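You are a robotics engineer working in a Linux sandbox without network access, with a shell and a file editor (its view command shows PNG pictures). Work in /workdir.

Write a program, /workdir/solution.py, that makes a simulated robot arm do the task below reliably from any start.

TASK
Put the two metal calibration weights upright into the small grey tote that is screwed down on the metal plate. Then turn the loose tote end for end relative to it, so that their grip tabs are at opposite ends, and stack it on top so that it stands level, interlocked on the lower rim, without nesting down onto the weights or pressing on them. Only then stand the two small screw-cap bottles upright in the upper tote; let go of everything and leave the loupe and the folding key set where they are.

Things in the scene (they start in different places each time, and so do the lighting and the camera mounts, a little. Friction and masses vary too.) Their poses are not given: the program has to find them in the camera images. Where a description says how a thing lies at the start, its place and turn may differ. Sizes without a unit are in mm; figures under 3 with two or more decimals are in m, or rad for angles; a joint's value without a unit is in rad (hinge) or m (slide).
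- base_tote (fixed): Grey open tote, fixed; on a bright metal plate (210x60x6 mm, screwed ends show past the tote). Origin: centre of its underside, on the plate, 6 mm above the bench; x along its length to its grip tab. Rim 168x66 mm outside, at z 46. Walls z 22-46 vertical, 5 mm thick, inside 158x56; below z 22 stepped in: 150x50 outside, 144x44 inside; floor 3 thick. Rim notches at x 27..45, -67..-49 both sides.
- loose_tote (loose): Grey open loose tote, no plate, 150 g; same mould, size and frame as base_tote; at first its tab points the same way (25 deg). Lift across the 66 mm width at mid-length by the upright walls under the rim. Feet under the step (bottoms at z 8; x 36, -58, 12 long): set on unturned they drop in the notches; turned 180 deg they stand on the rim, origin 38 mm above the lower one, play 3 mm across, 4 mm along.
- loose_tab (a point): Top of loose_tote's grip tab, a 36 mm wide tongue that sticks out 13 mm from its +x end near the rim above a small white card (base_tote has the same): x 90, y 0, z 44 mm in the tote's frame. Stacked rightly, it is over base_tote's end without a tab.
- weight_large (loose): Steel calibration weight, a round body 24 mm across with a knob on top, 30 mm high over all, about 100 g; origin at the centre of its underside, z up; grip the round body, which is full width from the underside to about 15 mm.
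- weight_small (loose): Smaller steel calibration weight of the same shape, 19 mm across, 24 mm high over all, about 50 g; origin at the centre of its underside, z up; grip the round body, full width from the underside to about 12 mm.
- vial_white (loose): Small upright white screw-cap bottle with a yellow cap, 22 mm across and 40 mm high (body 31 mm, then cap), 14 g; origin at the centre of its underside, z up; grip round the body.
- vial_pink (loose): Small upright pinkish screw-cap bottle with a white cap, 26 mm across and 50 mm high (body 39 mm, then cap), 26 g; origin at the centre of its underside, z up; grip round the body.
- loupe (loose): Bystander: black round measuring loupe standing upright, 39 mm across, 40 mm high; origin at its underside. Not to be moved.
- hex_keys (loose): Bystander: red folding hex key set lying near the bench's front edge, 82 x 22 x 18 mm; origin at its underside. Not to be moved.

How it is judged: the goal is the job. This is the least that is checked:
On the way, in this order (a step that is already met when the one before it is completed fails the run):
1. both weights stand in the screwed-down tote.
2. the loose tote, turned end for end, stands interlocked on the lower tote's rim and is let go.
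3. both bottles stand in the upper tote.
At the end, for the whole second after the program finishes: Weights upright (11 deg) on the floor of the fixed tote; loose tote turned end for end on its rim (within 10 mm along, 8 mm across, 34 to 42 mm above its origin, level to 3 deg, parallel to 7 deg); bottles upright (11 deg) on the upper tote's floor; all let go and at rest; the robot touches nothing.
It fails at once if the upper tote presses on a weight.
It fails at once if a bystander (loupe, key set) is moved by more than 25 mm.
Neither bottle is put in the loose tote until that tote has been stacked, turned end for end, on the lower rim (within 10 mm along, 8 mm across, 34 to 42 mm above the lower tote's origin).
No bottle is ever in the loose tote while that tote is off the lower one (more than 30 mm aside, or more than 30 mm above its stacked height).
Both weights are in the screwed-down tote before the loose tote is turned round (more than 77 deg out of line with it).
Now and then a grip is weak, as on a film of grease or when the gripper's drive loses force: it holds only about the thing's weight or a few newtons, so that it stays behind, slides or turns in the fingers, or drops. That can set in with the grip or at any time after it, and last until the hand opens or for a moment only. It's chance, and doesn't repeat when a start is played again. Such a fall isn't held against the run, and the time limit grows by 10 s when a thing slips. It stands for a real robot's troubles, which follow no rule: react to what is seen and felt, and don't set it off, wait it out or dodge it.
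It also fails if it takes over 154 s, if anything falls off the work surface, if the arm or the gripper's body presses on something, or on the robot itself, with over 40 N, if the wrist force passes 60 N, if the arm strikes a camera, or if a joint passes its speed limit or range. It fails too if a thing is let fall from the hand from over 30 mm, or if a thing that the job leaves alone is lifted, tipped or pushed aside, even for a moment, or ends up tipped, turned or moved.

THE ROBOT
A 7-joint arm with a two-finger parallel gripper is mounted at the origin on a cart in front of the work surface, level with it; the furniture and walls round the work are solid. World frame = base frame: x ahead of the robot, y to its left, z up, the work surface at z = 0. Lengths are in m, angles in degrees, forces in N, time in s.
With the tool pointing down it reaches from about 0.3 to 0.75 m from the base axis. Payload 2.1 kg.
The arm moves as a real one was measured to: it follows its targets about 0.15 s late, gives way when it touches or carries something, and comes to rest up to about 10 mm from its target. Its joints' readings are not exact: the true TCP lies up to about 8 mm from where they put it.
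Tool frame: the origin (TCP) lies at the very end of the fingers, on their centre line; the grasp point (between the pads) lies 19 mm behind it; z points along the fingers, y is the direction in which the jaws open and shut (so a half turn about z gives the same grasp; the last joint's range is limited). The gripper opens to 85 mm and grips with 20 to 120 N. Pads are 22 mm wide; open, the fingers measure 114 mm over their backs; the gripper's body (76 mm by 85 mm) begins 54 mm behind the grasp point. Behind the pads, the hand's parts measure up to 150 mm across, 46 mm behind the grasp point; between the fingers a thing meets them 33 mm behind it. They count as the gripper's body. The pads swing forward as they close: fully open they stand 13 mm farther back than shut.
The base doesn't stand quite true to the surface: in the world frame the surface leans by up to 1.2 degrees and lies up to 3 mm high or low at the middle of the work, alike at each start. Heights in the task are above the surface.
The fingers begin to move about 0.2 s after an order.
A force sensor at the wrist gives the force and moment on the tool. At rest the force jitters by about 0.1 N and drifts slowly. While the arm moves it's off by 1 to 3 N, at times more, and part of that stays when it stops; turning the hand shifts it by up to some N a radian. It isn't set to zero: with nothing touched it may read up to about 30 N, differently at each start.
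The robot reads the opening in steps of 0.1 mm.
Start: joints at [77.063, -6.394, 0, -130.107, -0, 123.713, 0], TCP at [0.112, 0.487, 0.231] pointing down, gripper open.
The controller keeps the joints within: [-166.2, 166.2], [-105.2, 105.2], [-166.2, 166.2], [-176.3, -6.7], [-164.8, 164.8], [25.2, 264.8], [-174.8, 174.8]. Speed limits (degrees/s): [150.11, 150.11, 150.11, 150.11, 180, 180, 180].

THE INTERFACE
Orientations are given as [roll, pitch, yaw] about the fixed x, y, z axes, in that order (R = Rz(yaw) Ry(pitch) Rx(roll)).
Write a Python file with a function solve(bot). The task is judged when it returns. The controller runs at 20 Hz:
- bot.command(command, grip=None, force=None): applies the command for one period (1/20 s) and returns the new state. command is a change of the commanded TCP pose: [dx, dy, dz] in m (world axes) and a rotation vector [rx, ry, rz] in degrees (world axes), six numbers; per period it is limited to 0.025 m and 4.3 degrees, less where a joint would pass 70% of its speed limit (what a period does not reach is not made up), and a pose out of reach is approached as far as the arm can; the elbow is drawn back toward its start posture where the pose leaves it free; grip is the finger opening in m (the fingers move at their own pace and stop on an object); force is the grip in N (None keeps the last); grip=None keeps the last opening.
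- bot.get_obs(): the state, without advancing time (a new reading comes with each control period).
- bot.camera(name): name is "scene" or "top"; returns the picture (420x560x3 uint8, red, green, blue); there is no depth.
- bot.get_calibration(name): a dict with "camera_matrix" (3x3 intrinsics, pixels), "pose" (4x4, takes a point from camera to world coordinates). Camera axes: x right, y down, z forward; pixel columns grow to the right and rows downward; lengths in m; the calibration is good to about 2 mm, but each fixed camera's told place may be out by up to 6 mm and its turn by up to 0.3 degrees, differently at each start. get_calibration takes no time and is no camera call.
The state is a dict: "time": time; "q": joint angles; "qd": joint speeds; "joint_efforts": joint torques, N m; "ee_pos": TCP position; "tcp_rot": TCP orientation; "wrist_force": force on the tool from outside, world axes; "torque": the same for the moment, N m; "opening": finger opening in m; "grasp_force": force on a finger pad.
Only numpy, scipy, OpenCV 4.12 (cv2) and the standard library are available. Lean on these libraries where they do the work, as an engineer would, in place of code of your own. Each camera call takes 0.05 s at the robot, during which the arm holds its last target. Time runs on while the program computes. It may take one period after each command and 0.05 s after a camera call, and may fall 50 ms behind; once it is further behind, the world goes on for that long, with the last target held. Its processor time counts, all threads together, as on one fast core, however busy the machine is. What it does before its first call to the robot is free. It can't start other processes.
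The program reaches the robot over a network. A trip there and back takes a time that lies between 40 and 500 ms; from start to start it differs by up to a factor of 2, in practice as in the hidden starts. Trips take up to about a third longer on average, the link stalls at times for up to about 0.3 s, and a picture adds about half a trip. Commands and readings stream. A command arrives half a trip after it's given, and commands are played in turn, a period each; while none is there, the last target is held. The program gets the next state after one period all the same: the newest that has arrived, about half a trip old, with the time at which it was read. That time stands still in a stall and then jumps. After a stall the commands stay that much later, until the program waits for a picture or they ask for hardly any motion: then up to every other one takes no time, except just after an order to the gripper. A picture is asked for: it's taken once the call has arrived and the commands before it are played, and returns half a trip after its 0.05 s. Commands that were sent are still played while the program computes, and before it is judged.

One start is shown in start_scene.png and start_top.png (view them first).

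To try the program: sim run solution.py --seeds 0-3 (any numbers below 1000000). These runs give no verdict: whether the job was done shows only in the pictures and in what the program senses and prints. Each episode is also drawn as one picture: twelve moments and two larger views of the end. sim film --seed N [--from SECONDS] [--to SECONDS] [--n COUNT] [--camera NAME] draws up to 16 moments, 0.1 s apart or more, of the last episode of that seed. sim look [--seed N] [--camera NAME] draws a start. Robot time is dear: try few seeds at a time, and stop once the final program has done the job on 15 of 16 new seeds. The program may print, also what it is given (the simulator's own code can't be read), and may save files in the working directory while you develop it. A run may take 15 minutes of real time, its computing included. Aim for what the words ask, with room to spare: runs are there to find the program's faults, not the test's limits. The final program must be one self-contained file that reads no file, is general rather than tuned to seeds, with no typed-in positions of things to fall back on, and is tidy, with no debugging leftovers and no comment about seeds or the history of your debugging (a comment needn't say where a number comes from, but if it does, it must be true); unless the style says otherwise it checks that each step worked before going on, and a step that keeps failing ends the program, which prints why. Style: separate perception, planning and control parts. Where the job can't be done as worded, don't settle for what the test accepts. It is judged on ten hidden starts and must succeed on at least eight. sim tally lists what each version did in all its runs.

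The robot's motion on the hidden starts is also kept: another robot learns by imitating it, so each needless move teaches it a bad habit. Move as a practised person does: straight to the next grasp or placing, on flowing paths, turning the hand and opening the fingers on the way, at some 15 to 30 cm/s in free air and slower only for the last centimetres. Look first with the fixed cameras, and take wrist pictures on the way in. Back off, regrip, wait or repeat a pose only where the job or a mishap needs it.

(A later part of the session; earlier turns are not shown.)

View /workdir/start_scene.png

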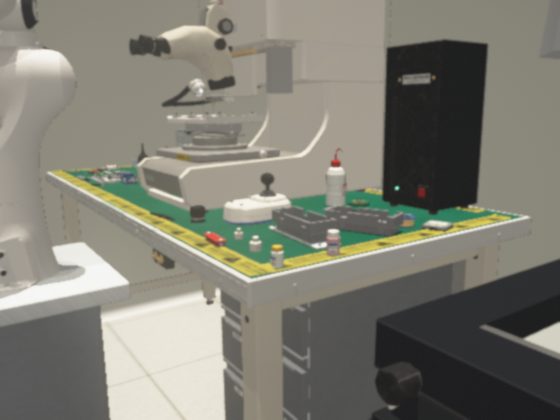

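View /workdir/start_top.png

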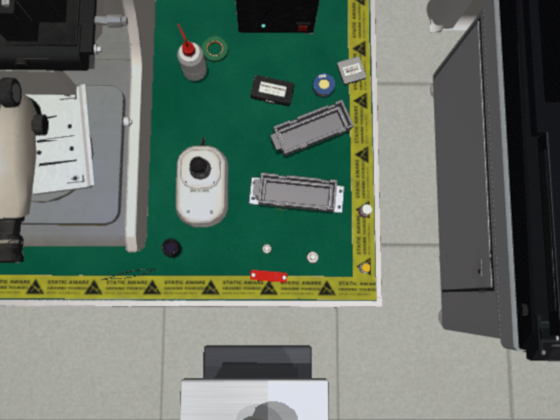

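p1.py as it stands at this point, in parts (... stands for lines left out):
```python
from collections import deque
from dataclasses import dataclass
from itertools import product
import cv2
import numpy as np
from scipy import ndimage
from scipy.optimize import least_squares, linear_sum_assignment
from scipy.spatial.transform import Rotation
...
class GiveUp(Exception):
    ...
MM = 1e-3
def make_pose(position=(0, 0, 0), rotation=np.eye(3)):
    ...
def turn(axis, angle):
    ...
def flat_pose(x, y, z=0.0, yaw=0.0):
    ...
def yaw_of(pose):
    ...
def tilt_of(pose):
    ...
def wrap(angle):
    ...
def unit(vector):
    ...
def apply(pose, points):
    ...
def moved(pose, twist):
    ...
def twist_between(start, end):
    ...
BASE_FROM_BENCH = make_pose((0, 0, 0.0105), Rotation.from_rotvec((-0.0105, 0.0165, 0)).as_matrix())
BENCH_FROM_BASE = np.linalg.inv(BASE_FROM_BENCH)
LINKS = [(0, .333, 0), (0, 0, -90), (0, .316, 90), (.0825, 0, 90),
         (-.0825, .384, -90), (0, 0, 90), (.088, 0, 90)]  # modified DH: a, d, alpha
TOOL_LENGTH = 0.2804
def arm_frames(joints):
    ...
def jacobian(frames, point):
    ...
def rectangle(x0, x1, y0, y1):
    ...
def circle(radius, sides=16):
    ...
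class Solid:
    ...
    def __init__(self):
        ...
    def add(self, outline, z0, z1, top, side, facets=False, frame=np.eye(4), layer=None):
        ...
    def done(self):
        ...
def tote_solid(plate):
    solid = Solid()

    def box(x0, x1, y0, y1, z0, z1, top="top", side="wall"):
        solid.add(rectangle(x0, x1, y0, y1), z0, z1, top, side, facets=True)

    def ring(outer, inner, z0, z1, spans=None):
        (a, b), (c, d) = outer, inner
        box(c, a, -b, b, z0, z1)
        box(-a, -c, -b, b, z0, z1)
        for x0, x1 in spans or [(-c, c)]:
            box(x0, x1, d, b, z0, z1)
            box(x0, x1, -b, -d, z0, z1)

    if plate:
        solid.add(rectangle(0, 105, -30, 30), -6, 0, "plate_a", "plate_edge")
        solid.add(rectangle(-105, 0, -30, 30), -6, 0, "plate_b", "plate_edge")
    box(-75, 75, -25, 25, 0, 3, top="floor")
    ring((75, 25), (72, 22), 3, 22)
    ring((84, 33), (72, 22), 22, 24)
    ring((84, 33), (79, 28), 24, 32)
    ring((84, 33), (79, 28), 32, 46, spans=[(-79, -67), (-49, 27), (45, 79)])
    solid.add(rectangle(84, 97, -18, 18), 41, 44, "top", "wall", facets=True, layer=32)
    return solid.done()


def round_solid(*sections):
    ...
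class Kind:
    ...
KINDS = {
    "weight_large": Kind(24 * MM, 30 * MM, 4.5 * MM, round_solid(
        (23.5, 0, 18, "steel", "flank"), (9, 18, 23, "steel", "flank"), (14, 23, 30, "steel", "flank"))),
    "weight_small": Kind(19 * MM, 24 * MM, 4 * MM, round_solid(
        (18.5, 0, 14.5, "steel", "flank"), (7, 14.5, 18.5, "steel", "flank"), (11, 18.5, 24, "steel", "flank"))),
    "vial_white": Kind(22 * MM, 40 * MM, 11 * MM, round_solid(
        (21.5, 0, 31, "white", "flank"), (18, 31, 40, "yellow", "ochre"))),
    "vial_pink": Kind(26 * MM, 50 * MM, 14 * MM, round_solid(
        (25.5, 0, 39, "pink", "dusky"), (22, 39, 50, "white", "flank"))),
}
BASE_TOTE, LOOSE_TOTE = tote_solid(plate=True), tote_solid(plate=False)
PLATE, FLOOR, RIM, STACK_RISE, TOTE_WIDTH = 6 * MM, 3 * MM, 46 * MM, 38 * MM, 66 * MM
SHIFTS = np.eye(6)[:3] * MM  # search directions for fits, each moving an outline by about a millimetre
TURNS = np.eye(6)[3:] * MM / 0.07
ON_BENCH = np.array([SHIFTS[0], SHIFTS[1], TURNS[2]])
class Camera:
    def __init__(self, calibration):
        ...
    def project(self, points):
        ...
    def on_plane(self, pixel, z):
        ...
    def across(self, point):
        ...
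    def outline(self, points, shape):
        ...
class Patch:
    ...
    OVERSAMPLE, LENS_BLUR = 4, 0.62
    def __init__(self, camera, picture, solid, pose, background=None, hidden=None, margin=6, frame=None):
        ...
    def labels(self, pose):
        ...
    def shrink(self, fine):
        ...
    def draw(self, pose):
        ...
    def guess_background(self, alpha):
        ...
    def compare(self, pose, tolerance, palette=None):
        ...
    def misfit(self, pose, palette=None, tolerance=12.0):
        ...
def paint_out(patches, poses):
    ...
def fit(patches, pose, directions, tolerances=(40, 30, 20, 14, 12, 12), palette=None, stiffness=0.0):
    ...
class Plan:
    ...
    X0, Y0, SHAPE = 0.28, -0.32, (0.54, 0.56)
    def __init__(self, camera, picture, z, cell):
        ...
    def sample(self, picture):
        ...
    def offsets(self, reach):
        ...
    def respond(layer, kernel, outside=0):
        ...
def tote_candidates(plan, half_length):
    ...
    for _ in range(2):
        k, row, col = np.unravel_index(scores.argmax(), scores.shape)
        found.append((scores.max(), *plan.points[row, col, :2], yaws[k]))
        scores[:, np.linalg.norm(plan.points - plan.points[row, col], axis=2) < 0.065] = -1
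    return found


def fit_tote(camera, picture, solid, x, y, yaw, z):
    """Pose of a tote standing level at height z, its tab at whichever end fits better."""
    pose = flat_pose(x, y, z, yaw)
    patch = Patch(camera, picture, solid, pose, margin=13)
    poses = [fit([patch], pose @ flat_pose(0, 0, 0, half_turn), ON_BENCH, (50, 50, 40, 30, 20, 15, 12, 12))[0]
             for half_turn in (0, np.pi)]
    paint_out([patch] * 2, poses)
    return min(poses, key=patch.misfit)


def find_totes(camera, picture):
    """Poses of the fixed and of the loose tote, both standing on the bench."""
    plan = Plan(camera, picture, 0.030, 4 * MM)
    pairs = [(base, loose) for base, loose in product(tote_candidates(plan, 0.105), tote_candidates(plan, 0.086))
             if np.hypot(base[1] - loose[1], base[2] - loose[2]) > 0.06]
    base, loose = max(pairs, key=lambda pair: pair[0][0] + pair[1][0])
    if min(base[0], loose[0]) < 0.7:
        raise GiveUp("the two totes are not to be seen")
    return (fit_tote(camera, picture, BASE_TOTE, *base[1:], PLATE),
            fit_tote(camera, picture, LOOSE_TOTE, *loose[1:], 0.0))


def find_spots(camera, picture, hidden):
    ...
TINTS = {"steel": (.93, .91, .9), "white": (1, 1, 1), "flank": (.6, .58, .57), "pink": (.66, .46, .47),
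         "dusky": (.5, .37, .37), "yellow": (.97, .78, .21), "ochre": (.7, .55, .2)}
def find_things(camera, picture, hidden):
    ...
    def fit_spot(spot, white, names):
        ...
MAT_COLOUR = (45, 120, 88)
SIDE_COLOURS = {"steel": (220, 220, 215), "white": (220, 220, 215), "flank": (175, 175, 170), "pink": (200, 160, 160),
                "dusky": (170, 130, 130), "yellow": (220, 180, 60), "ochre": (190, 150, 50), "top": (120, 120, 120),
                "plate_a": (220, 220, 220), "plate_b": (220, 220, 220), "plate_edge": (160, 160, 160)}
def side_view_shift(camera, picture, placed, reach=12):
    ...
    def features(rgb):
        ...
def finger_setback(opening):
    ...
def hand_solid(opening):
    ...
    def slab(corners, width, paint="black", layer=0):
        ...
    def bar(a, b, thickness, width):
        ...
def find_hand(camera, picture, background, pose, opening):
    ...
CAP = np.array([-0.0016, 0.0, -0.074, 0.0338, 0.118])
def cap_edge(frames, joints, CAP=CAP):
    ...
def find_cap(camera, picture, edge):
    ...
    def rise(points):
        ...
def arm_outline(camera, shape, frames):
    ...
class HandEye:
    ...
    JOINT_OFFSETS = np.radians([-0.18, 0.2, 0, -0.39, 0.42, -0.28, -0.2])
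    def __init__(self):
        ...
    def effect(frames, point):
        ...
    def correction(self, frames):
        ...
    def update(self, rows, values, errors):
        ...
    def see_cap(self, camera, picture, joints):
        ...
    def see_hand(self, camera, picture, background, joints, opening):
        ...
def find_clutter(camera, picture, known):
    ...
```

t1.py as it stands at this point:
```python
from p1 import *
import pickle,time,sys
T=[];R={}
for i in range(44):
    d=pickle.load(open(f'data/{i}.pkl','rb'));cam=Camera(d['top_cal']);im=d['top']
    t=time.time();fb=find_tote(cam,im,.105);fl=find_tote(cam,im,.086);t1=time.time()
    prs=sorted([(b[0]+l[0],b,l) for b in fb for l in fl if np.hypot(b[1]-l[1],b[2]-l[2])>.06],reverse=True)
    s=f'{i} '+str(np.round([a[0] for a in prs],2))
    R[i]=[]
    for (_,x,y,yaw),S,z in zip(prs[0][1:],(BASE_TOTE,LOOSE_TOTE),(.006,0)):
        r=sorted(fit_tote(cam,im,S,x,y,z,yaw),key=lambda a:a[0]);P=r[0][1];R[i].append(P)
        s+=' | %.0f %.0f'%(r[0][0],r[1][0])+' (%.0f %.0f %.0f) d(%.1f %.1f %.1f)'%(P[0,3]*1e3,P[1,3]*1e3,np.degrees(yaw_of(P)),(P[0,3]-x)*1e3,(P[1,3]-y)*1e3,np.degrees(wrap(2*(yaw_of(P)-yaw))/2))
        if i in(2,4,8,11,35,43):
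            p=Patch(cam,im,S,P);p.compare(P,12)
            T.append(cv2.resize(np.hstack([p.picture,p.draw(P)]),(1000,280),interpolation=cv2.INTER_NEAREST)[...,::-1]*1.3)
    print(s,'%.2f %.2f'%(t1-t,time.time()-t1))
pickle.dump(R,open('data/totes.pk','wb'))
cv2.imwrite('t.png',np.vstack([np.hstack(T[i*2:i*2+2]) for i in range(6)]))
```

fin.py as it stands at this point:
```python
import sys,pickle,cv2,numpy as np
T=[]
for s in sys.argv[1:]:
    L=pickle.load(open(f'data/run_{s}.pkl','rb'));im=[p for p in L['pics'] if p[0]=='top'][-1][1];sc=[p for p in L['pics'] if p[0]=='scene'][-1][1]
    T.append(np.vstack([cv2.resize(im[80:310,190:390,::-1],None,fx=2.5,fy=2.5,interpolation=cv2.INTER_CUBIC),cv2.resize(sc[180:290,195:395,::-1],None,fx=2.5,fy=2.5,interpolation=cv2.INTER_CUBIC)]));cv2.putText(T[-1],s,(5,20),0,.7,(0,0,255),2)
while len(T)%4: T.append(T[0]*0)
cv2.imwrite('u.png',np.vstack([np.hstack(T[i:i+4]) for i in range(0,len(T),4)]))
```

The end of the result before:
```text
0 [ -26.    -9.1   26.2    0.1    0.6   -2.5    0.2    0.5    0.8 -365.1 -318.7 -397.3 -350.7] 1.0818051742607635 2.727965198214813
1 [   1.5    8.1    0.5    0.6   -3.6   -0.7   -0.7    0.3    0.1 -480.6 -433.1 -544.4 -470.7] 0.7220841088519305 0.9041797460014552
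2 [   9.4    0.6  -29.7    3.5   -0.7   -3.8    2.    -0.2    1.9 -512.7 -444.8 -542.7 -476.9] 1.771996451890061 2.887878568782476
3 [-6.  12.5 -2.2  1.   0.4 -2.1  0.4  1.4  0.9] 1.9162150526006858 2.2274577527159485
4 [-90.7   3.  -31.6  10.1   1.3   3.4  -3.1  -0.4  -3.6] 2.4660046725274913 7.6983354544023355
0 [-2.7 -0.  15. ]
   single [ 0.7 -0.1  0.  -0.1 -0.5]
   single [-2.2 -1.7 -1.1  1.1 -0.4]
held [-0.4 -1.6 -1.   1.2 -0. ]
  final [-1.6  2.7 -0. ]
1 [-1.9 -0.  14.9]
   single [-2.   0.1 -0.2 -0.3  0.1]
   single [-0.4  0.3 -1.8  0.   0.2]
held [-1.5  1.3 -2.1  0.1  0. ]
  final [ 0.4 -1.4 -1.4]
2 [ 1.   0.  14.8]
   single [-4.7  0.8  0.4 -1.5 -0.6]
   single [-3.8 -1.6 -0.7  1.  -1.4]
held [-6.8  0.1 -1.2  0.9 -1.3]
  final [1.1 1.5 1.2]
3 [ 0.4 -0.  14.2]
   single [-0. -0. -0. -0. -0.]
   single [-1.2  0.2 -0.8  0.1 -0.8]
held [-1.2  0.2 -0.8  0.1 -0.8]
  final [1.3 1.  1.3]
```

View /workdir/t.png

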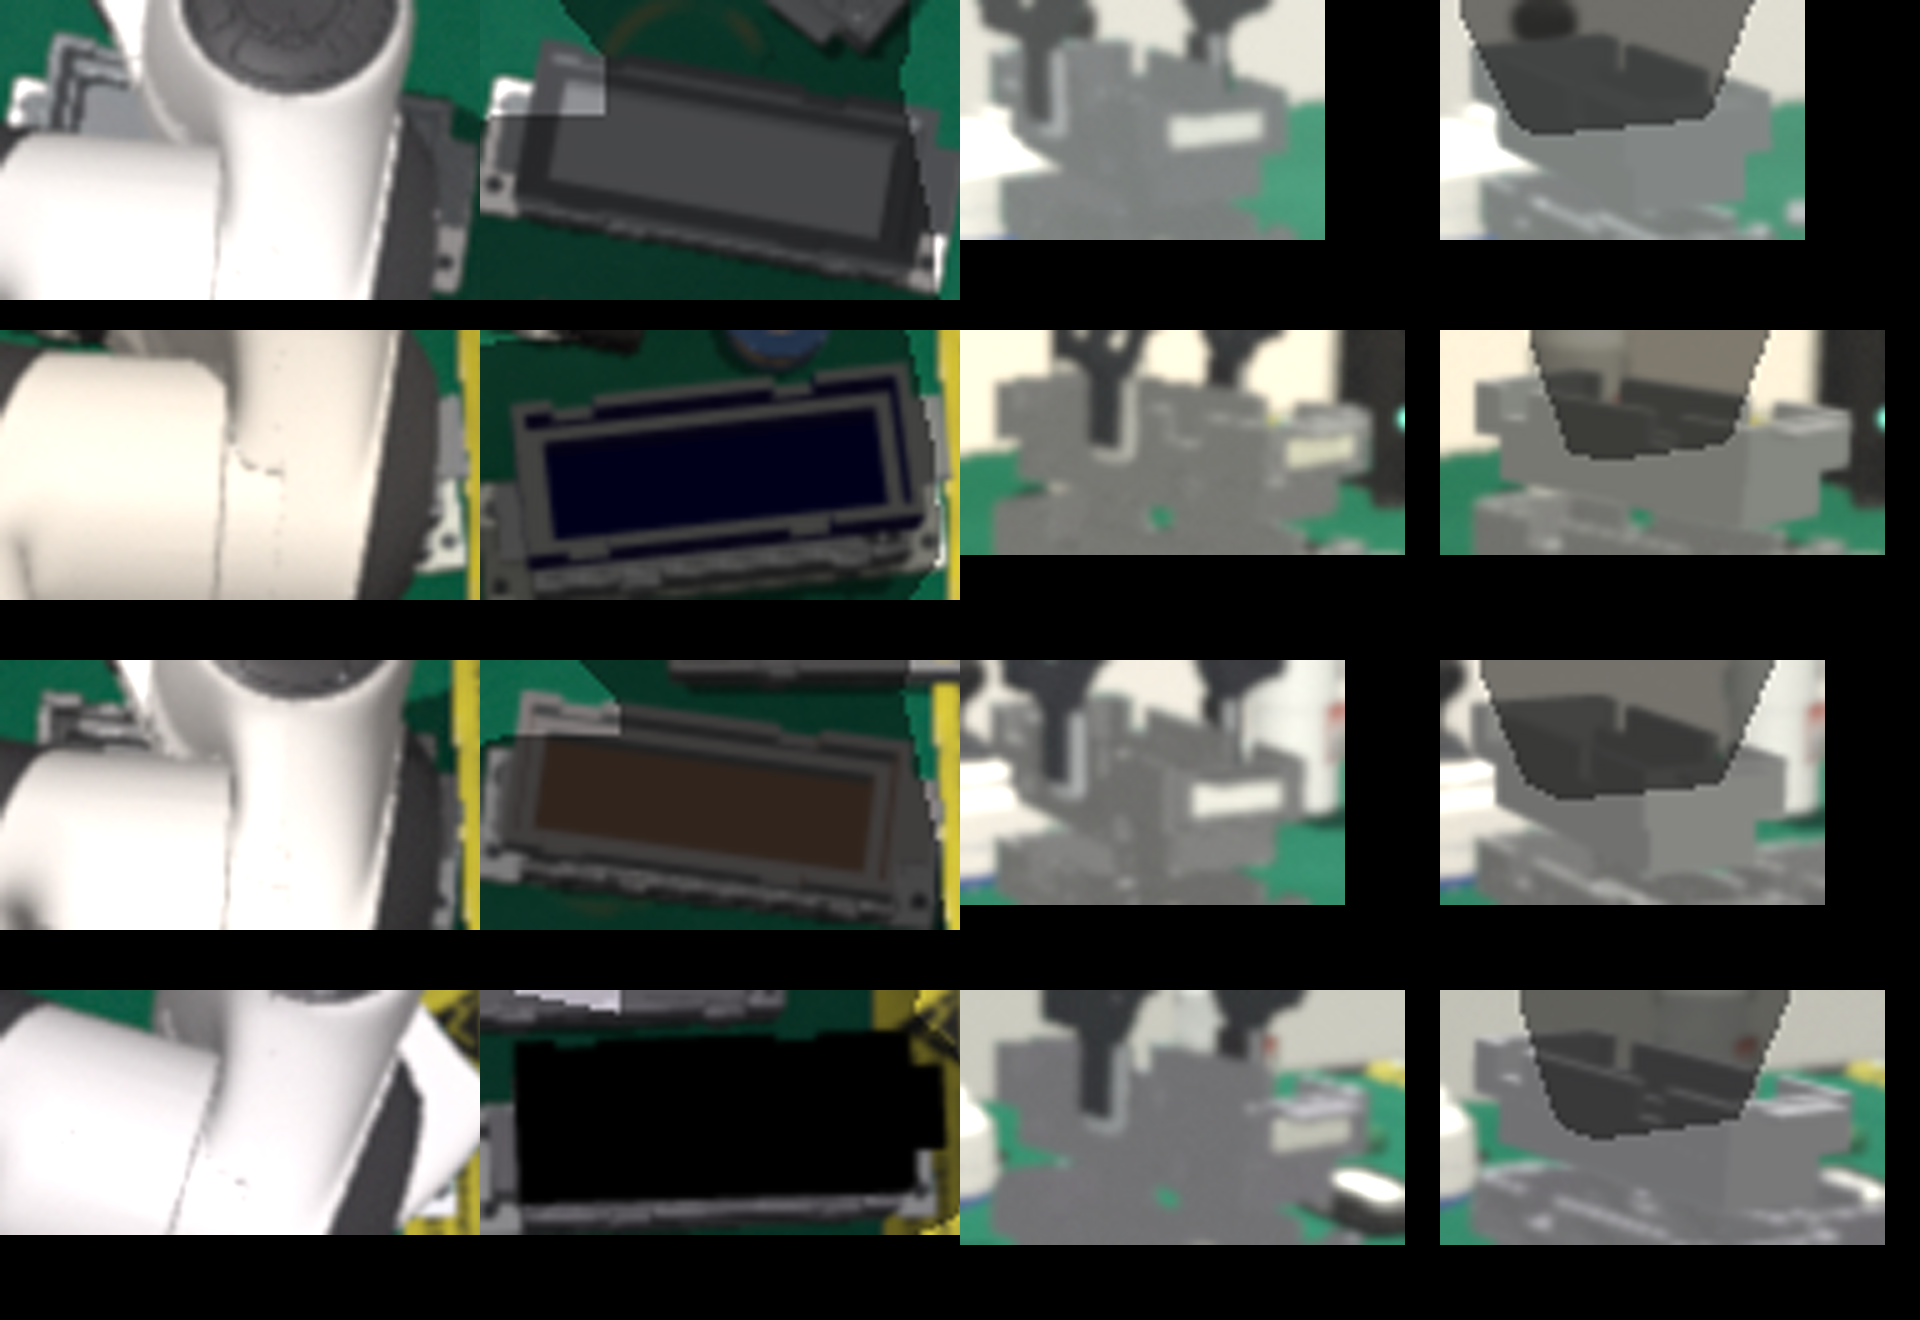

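```bash
cd /workdir; python3 - <<'E'
s=open('p1.py').read()
a=s.index('def fit_tote(');b=s.index('def find_totes')
s=s[:a]+'''def fit_tote(camera, picture, solid, x, y, yaw, z):
    """Pose of a tote standing level at height z, its tab at whichever end fits better."""
    pose = flat_pose(x, y, z, yaw)
    patch = Patch(camera, picture, solid, pose, margin=15)
    pose = fit([patch], pose, ON_BENCH, (50, 50, 40, 30))[0]
    starts = [[pose @ flat_pose(along * MM, 0, 0, half_turn) for along in range(-9, 10, 3)] for half_turn in (0, np.pi)]
    paint_out([patch] * 14, sum(starts, []))
    poses = [min(row, key=lambda start: patch.misfit(start, tolerance=20)) for row in starts]
    patch.known_background = False
    poses = [fit([patch], start, ON_BENCH, (30, 20, 15, 12, 12))[0] for start in poses]
    paint_out([patch] * 2, poses)
    return min(poses, key=patch.misfit)


'''+s[b:]
s=s.replace('''    solid.add(rectangle(84, 97''','''    solid.add(rectangle(84, 84.5, -19, 19), 28, 38, "wall", "card", layer=32.005)
    solid.add(rectangle(84, 97''').replace('facets=True, layer=32)','facets=True, layer=32.008)')
s=s.replace('''solid.add(rectangle(84, 84.5, -19, 19), 28, 38, "wall", "card", layer=32.005)''','''solid.add(rectangle(84, 84.2, -19, 19), 28, 38, "top", "card", layer=32.005)''')
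open('p1.py','w').write(s)
E
cat > t1.py <<'E'
from p1 import *
import pickle,time,sys
np.set_printoptions(precision=1,suppress=True,linewidth=200)
R0=pickle.load(open('data/totes.pk','rb'));T=[]
for i in range(44):
    d=pickle.load(open(f'data/{i}.pkl','rb'));cam=Camera(d['top_cal']);t=time.time();r=find_totes(cam,d['top']);t=time.time()-t
    print(i,*[twist_between(a,b)[[0,1,5]]*[1e3,1e3,57] for a,b in zip(R0[i],r)],'%.2f'%t,end=' | ' if i%2==0 else '\n')
    if i in(2,21,43,35,20,24):
        p=Patch(cam,d['top'],LOOSE_TOTE,r[1]);p.compare(r[1],12)
        T.append(cv2.resize(np.vstack([p.picture,p.draw(r[1])]),(640,600),interpolation=cv2.INTER_CUBIC)[...,::-1]*1.3)
cv2.imwrite('t.png',np.vstack([np.hstack(T[i*3:i*3+3]) for i in range(2)]))
E
export OPENBLAS_NUM_THREADS=1; python3 t1.py 2>&1 | grep -v WARN
cat > t12.py <<'E'
import sys,pickle
exec(open('full.py').read())
np.set_printoptions(precision=3,suppress=True,linewidth=200)
A=[];b=[]
for s in '0123':
    S=pickle.load(open(f'data/run_{s}.pkl','rb'))['steps'];F=np.array([x[2]['wrist_force'] for x in S]);M=np.array([x[2]['torque'] for x in S])
    for i in range(30,len(S)-1):
        f=F[i]-np.median(F[i-14:i-6],0);m=M[i]-np.median(M[i-14:i-6],0)
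        if f[2]>3.5 and F[i+1,2]-F[i,2]>-1 and S[i][2]['grasp_force']>20: print(s,'%.1f'%S[i][2]['time'],f,m,'xy',np.array([-m[1]-.173*f[0],m[0]-.173*f[1]])/f[2]*1e3)
E
python3 t12.py | awk 'NR%2==0'
```

View /workdir/t.png

```text
0 [-0.  0. -0.] [ 0.  0. -0.] 0.62 | 1 [0. 0. 0.] [-0.  0. -0.] 0.63
2 [-0. -0.  0.] [ 0.  -0.1 -0. ] 0.52 | 3 [ 0.  0. -0.] [-0. -0.  0.] 0.51
4 [-0. -0. -0.] [-0. -0.  0.] 0.53 | 5 [-0. -0. -0.] [-0.  0. -0.] 0.53
6 [-0.  0. -0.] [-0.  0.  0.] 0.54 | 7 [ 0. -0.  0.] [-0.  -0.  -0.1] 0.60
8 [0. 0. 0.] [ 0. -0.  0.] 0.68 | 9 [ 0.  0. -0.] [ 0. -0.  0.] 0.60
10 [-0. -0. -0.] [0. 0. 0.] 0.55 | 11 [-0.  0.  0.] [ 0. -0. -0.] 0.62
12 [ 0. -0. -0.] [-0.  0. -0.] 0.61 | 13 [-0. -0.  0.] [-0.  0. -0.] 0.60
14 [0. 0. 0.] [-0. -0.  0.] 0.59 | 15 [ 0.  -0.1  0. ] [-0. -0.  0.] 0.51
16 [ 0.  0. -0.] [-0. -0. -0.] 0.49 | 17 [-0. -0.  0.] [-0. -0.  0.] 0.50
18 [-0.  0.  0.] [ 0. -0.  0.] 0.52 | 19 [ 0. -0.  0.] [-0.  0.  0.] 0.57
20 [-0. -0. -0.] [ 0.  0. -0.] 0.56 | 21 [-0. -0. -0.] [-0. -0. -0.] 0.57
22 [-0. -0. -0.] [ 0.  0. -0.] 0.61 | 23 [ 0. -0. -0.] [-0.  0.  0.] 0.54
24 [ 0.  0. -0.] [-0. -0.  0.] 0.54 | 25 [-0. -0.  0.] [ 0. -0.  0.] 0.52
26 [-0.  0. -0.] [-0.  0. -0.] 0.57 | 27 [-0.  0.  0.] [ 0. -0. -0.] 0.60
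28 [-0.  0. -0.] [0. 0. 0.] 0.53 | 29 [-0. -0. -0.] [-0. -0.  0.] 0.54
30 [-0. -0.  0.] [-0.  -0.1 -0. ] 0.49 | 31 [-0.  0. -0.] [-0. -0.  0.] 0.58
32 [-0. -0. -0.] [ 0. -0.  0.] 0.54 | 33 [-0.  0. -0.] [0. 0. 0.] 0.51
34 [-0. -0. -0.] [ 0. -0. -0.] 0.54 | 35 [0.  0.1 0. ] [ 0.  0. -0.] 0.50
36 [-0.  0. -0.] [-0.  0. -0.] 0.50 | 37 [0. 0. 0.] [ 0.1 -0.2 -0. ] 0.60
38 [ 0.  0. -0.] [-0.  0.  0.] 0.52 | 39 [-0. -0. -0.] [-0.  0. -0.] 0.54
40 [-0.  0.  0.] [ 0. -0. -0.] 0.65 | 41 [-0.  0. -0.] [-0.  0.  0.] 0.57
42 [-0. -0. -0.] [-0. -0. -0.] 0.55 | 43 [ 0.  0. -0.] [ 0. -0.  0.] 0.54
0 9.4 [-0.608  0.012  4.103] [-0.057  0.271 -0.01 ] xy [-40.397 -14.377]
0 9.6 [-1.296  0.032  7.561] [-0.041  0.497 -0.012] xy [-36.076  -6.135]
0 15.8 [-1.601  0.928  8.457] [ 0.327  0.519 -0.012] xy [-28.644  19.677]
0 15.9 [-2.112  1.003  8.523] [ 0.221  0.653 -0.021] xy [-33.756   5.598]
0 16.0 [-2.224  0.941  6.655] [ 0.239  0.621 -0.015] xy [-35.429  11.433]
0 24.3 [-1.311  0.035  5.433] [ 0.307  0.487 -0.047] xy [-47.921  55.411]
0 24.4 [-1.227 -0.008  5.843] [ 0.35   0.506 -0.057] xy [-50.287  60.168]
0 24.5 [-1.273 -0.027  6.375] [ 0.376  0.518 -0.075] xy [-46.669  59.638]
0 24.6 [-1.155  0.306  7.871] [ 0.48   0.593 -0.119] xy [-50.016  54.265]
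0 24.7 [-2.217  0.695 11.022] [ 0.763  0.866 -0.211] xy [-43.745  58.332]
0 31.8 [-0.263  0.19   4.536] [-0.001  0.221  0.007] xy [-38.697  -7.516]
0 31.8 [-0.238  0.141  4.536] [-0.001  0.215  0.007] xy [-38.422  -5.657]
0 32.0 [-1.108  0.237  8.739] [ 0.002  0.428 -0.   ] xy [-27.064  -4.42 ]
0 32.1 [-1.247  0.199  8.699] [0.027 0.451 0.002] xy [-27.026  -0.897]
0 37.9 [-1.109  0.337  4.307] [ 0.043  0.243 -0.003] xy [-11.869  -3.504]
0 38.0 [-1.078  0.579  6.14 ] [0.041 0.285 0.007] xy [-16.03   -9.642]
0 38.1 [-1.388  0.522  8.113] [ 0.08   0.382 -0.007] xy [-17.447  -1.322]
1 9.9 [-1.015  0.129  4.561] [ 0.049  0.301 -0.015] xy [-27.517   5.83 ]
1 15.7 [-1.014  0.558  4.323] [0.108 0.275 0.   ] xy [-23.074   2.76 ]
1 15.8 [-1.269  0.631  6.083] [0.15  0.4   0.004] xy [-29.684   6.628]
1 22.9 [-0.401 -0.685  4.168] [-0.025  0.317  0.066] xy [-59.424  22.462]
1 29.4 [-0.938  0.425  5.544] [0.11  0.264 0.002] xy [-18.337   6.65 ]
1 29.5 [-1.096  0.27   5.929] [ 0.093  0.322 -0.007] xy [-22.28   7.78]
1 36.1 [-0.835  0.49   4.829] [ 0.054  0.229 -0.007] xy [-17.504  -6.37 ]
1 36.1 [-0.934  0.502  4.921] [ 0.045  0.234 -0.014] xy [-14.75   -8.402]
2 10.0 [-1.449  0.454  4.611] [ 0.059  0.335 -0.009] xy [-18.239  -4.159]
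2 10.1 [-1.47   0.607  6.036] [0.127 0.427 0.001] xy [-28.571   3.589]
2 10.2 [-2.194  0.785  8.107] [0.166 0.586 0.   ] xy [-25.405   3.697]
2 15.9 [-0.852  0.126  5.115] [-0.029  0.374 -0.005] xy [-44.198  -9.898]
2 16.0 [-1.561  0.063  7.419] [ 0.002  0.532 -0.006] xy [-35.262  -1.156]
2 16.1 [-1.951  0.296  8.27 ] [0.    0.627 0.011] xy [-34.965  -6.174]
2 25.7 [-2.229  0.464 10.189] [ 0.049  1.056 -0.086] xy [-65.836  -3.027]
2 25.8 [-2.531  0.632 12.696] [ 0.076  1.174 -0.113] xy [-57.999  -2.633]
2 25.9 [-2.467  0.634 13.368] [ 0.089  1.221 -0.119] xy [-59.438  -1.525]
2 26.1 [-2.204  0.214  6.294] [-0.007  0.963 -0.119] xy [-92.434  -6.943]
2 32.9 [-0.917  0.274  6.21 ] [ 0.107  0.306 -0.011] xy [-23.735   9.637]
2 33.0 [-1.396  0.54   9.265] [ 0.119  0.452 -0.004] xy [-22.721   2.736]
2 33.1 [-1.689  0.557 10.971] [ 0.129  0.541 -0.004] xy [-22.687   3.022]
2 33.2 [-1.796  0.526 10.883] [ 0.128  0.554 -0.006] xy [-22.398   3.412]
2 39.7 [-0.662  0.135  5.049] [-0.005  0.25   0.006] xy [-26.812  -5.689]
2 39.8 [-1.003  0.214  7.627] [-0.009  0.358 -0.007] xy [-24.157  -6.032]
2 39.9 [-1.344  0.206  9.346] [-0.005  0.451 -0.015] xy [-23.368  -4.343]
2 40.0 [-1.534  0.182  9.924] [ 0.012  0.487 -0.005] xy [-22.287  -1.932]
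3 9.2 [-1.067  0.275  3.741] [ 0.078  0.274 -0.004] xy [-23.782   8.195]
3 9.3 [-1.53   0.419  6.332] [ 0.101  0.415 -0.006] xy [-23.76   4.52]
3 9.4 [-2.071  0.698  7.969] [ 0.131  0.544 -0.018] xy [-23.266   1.333]
3 15.2 [-0.961  0.663  3.979] [ 0.119  0.265 -0.006] xy [-24.731   0.978]
3 15.3 [-0.869  0.609  3.829] [ 0.11   0.269 -0.006] xy [-30.975   1.156]
3 15.4 [-1.223  0.821  5.921] [ 0.167  0.422 -0.006] xy [-35.454   4.157]
3 15.5 [-1.799  1.042  7.711] [ 0.235  0.572 -0.012] xy [-33.868   7.093]
3 25.3 [-1.261  0.509  7.01 ] [ 0.127  0.603 -0.047] xy [-54.848   5.598]
3 25.4 [-3.025  0.936 10.829] [ 0.247  1.221 -0.11 ] xy [-64.405   7.844]
3 32.0 [-0.933  0.102  4.92 ] [0.106 0.263 0.002] xy [-20.726  17.927]
3 32.1 [-1.207  0.236  6.55 ] [ 0.141  0.371 -0.007] xy [-24.695  15.298]
3 32.2 [-1.45   0.533  7.816] [ 0.128  0.427 -0.01 ] xy [-22.592   4.639]
3 37.8 [-1.051  0.273  5.092] [ 0.077  0.229 -0.   ] xy [-9.326  5.802]
3 38.0 [-1.218  0.574  5.423] [ 0.1    0.254 -0.008] xy [-7.956  0.08 ]
3 38.1 [-1.486  0.685  7.284] [0.136 0.36  0.005] xy [-14.186   2.393]
```

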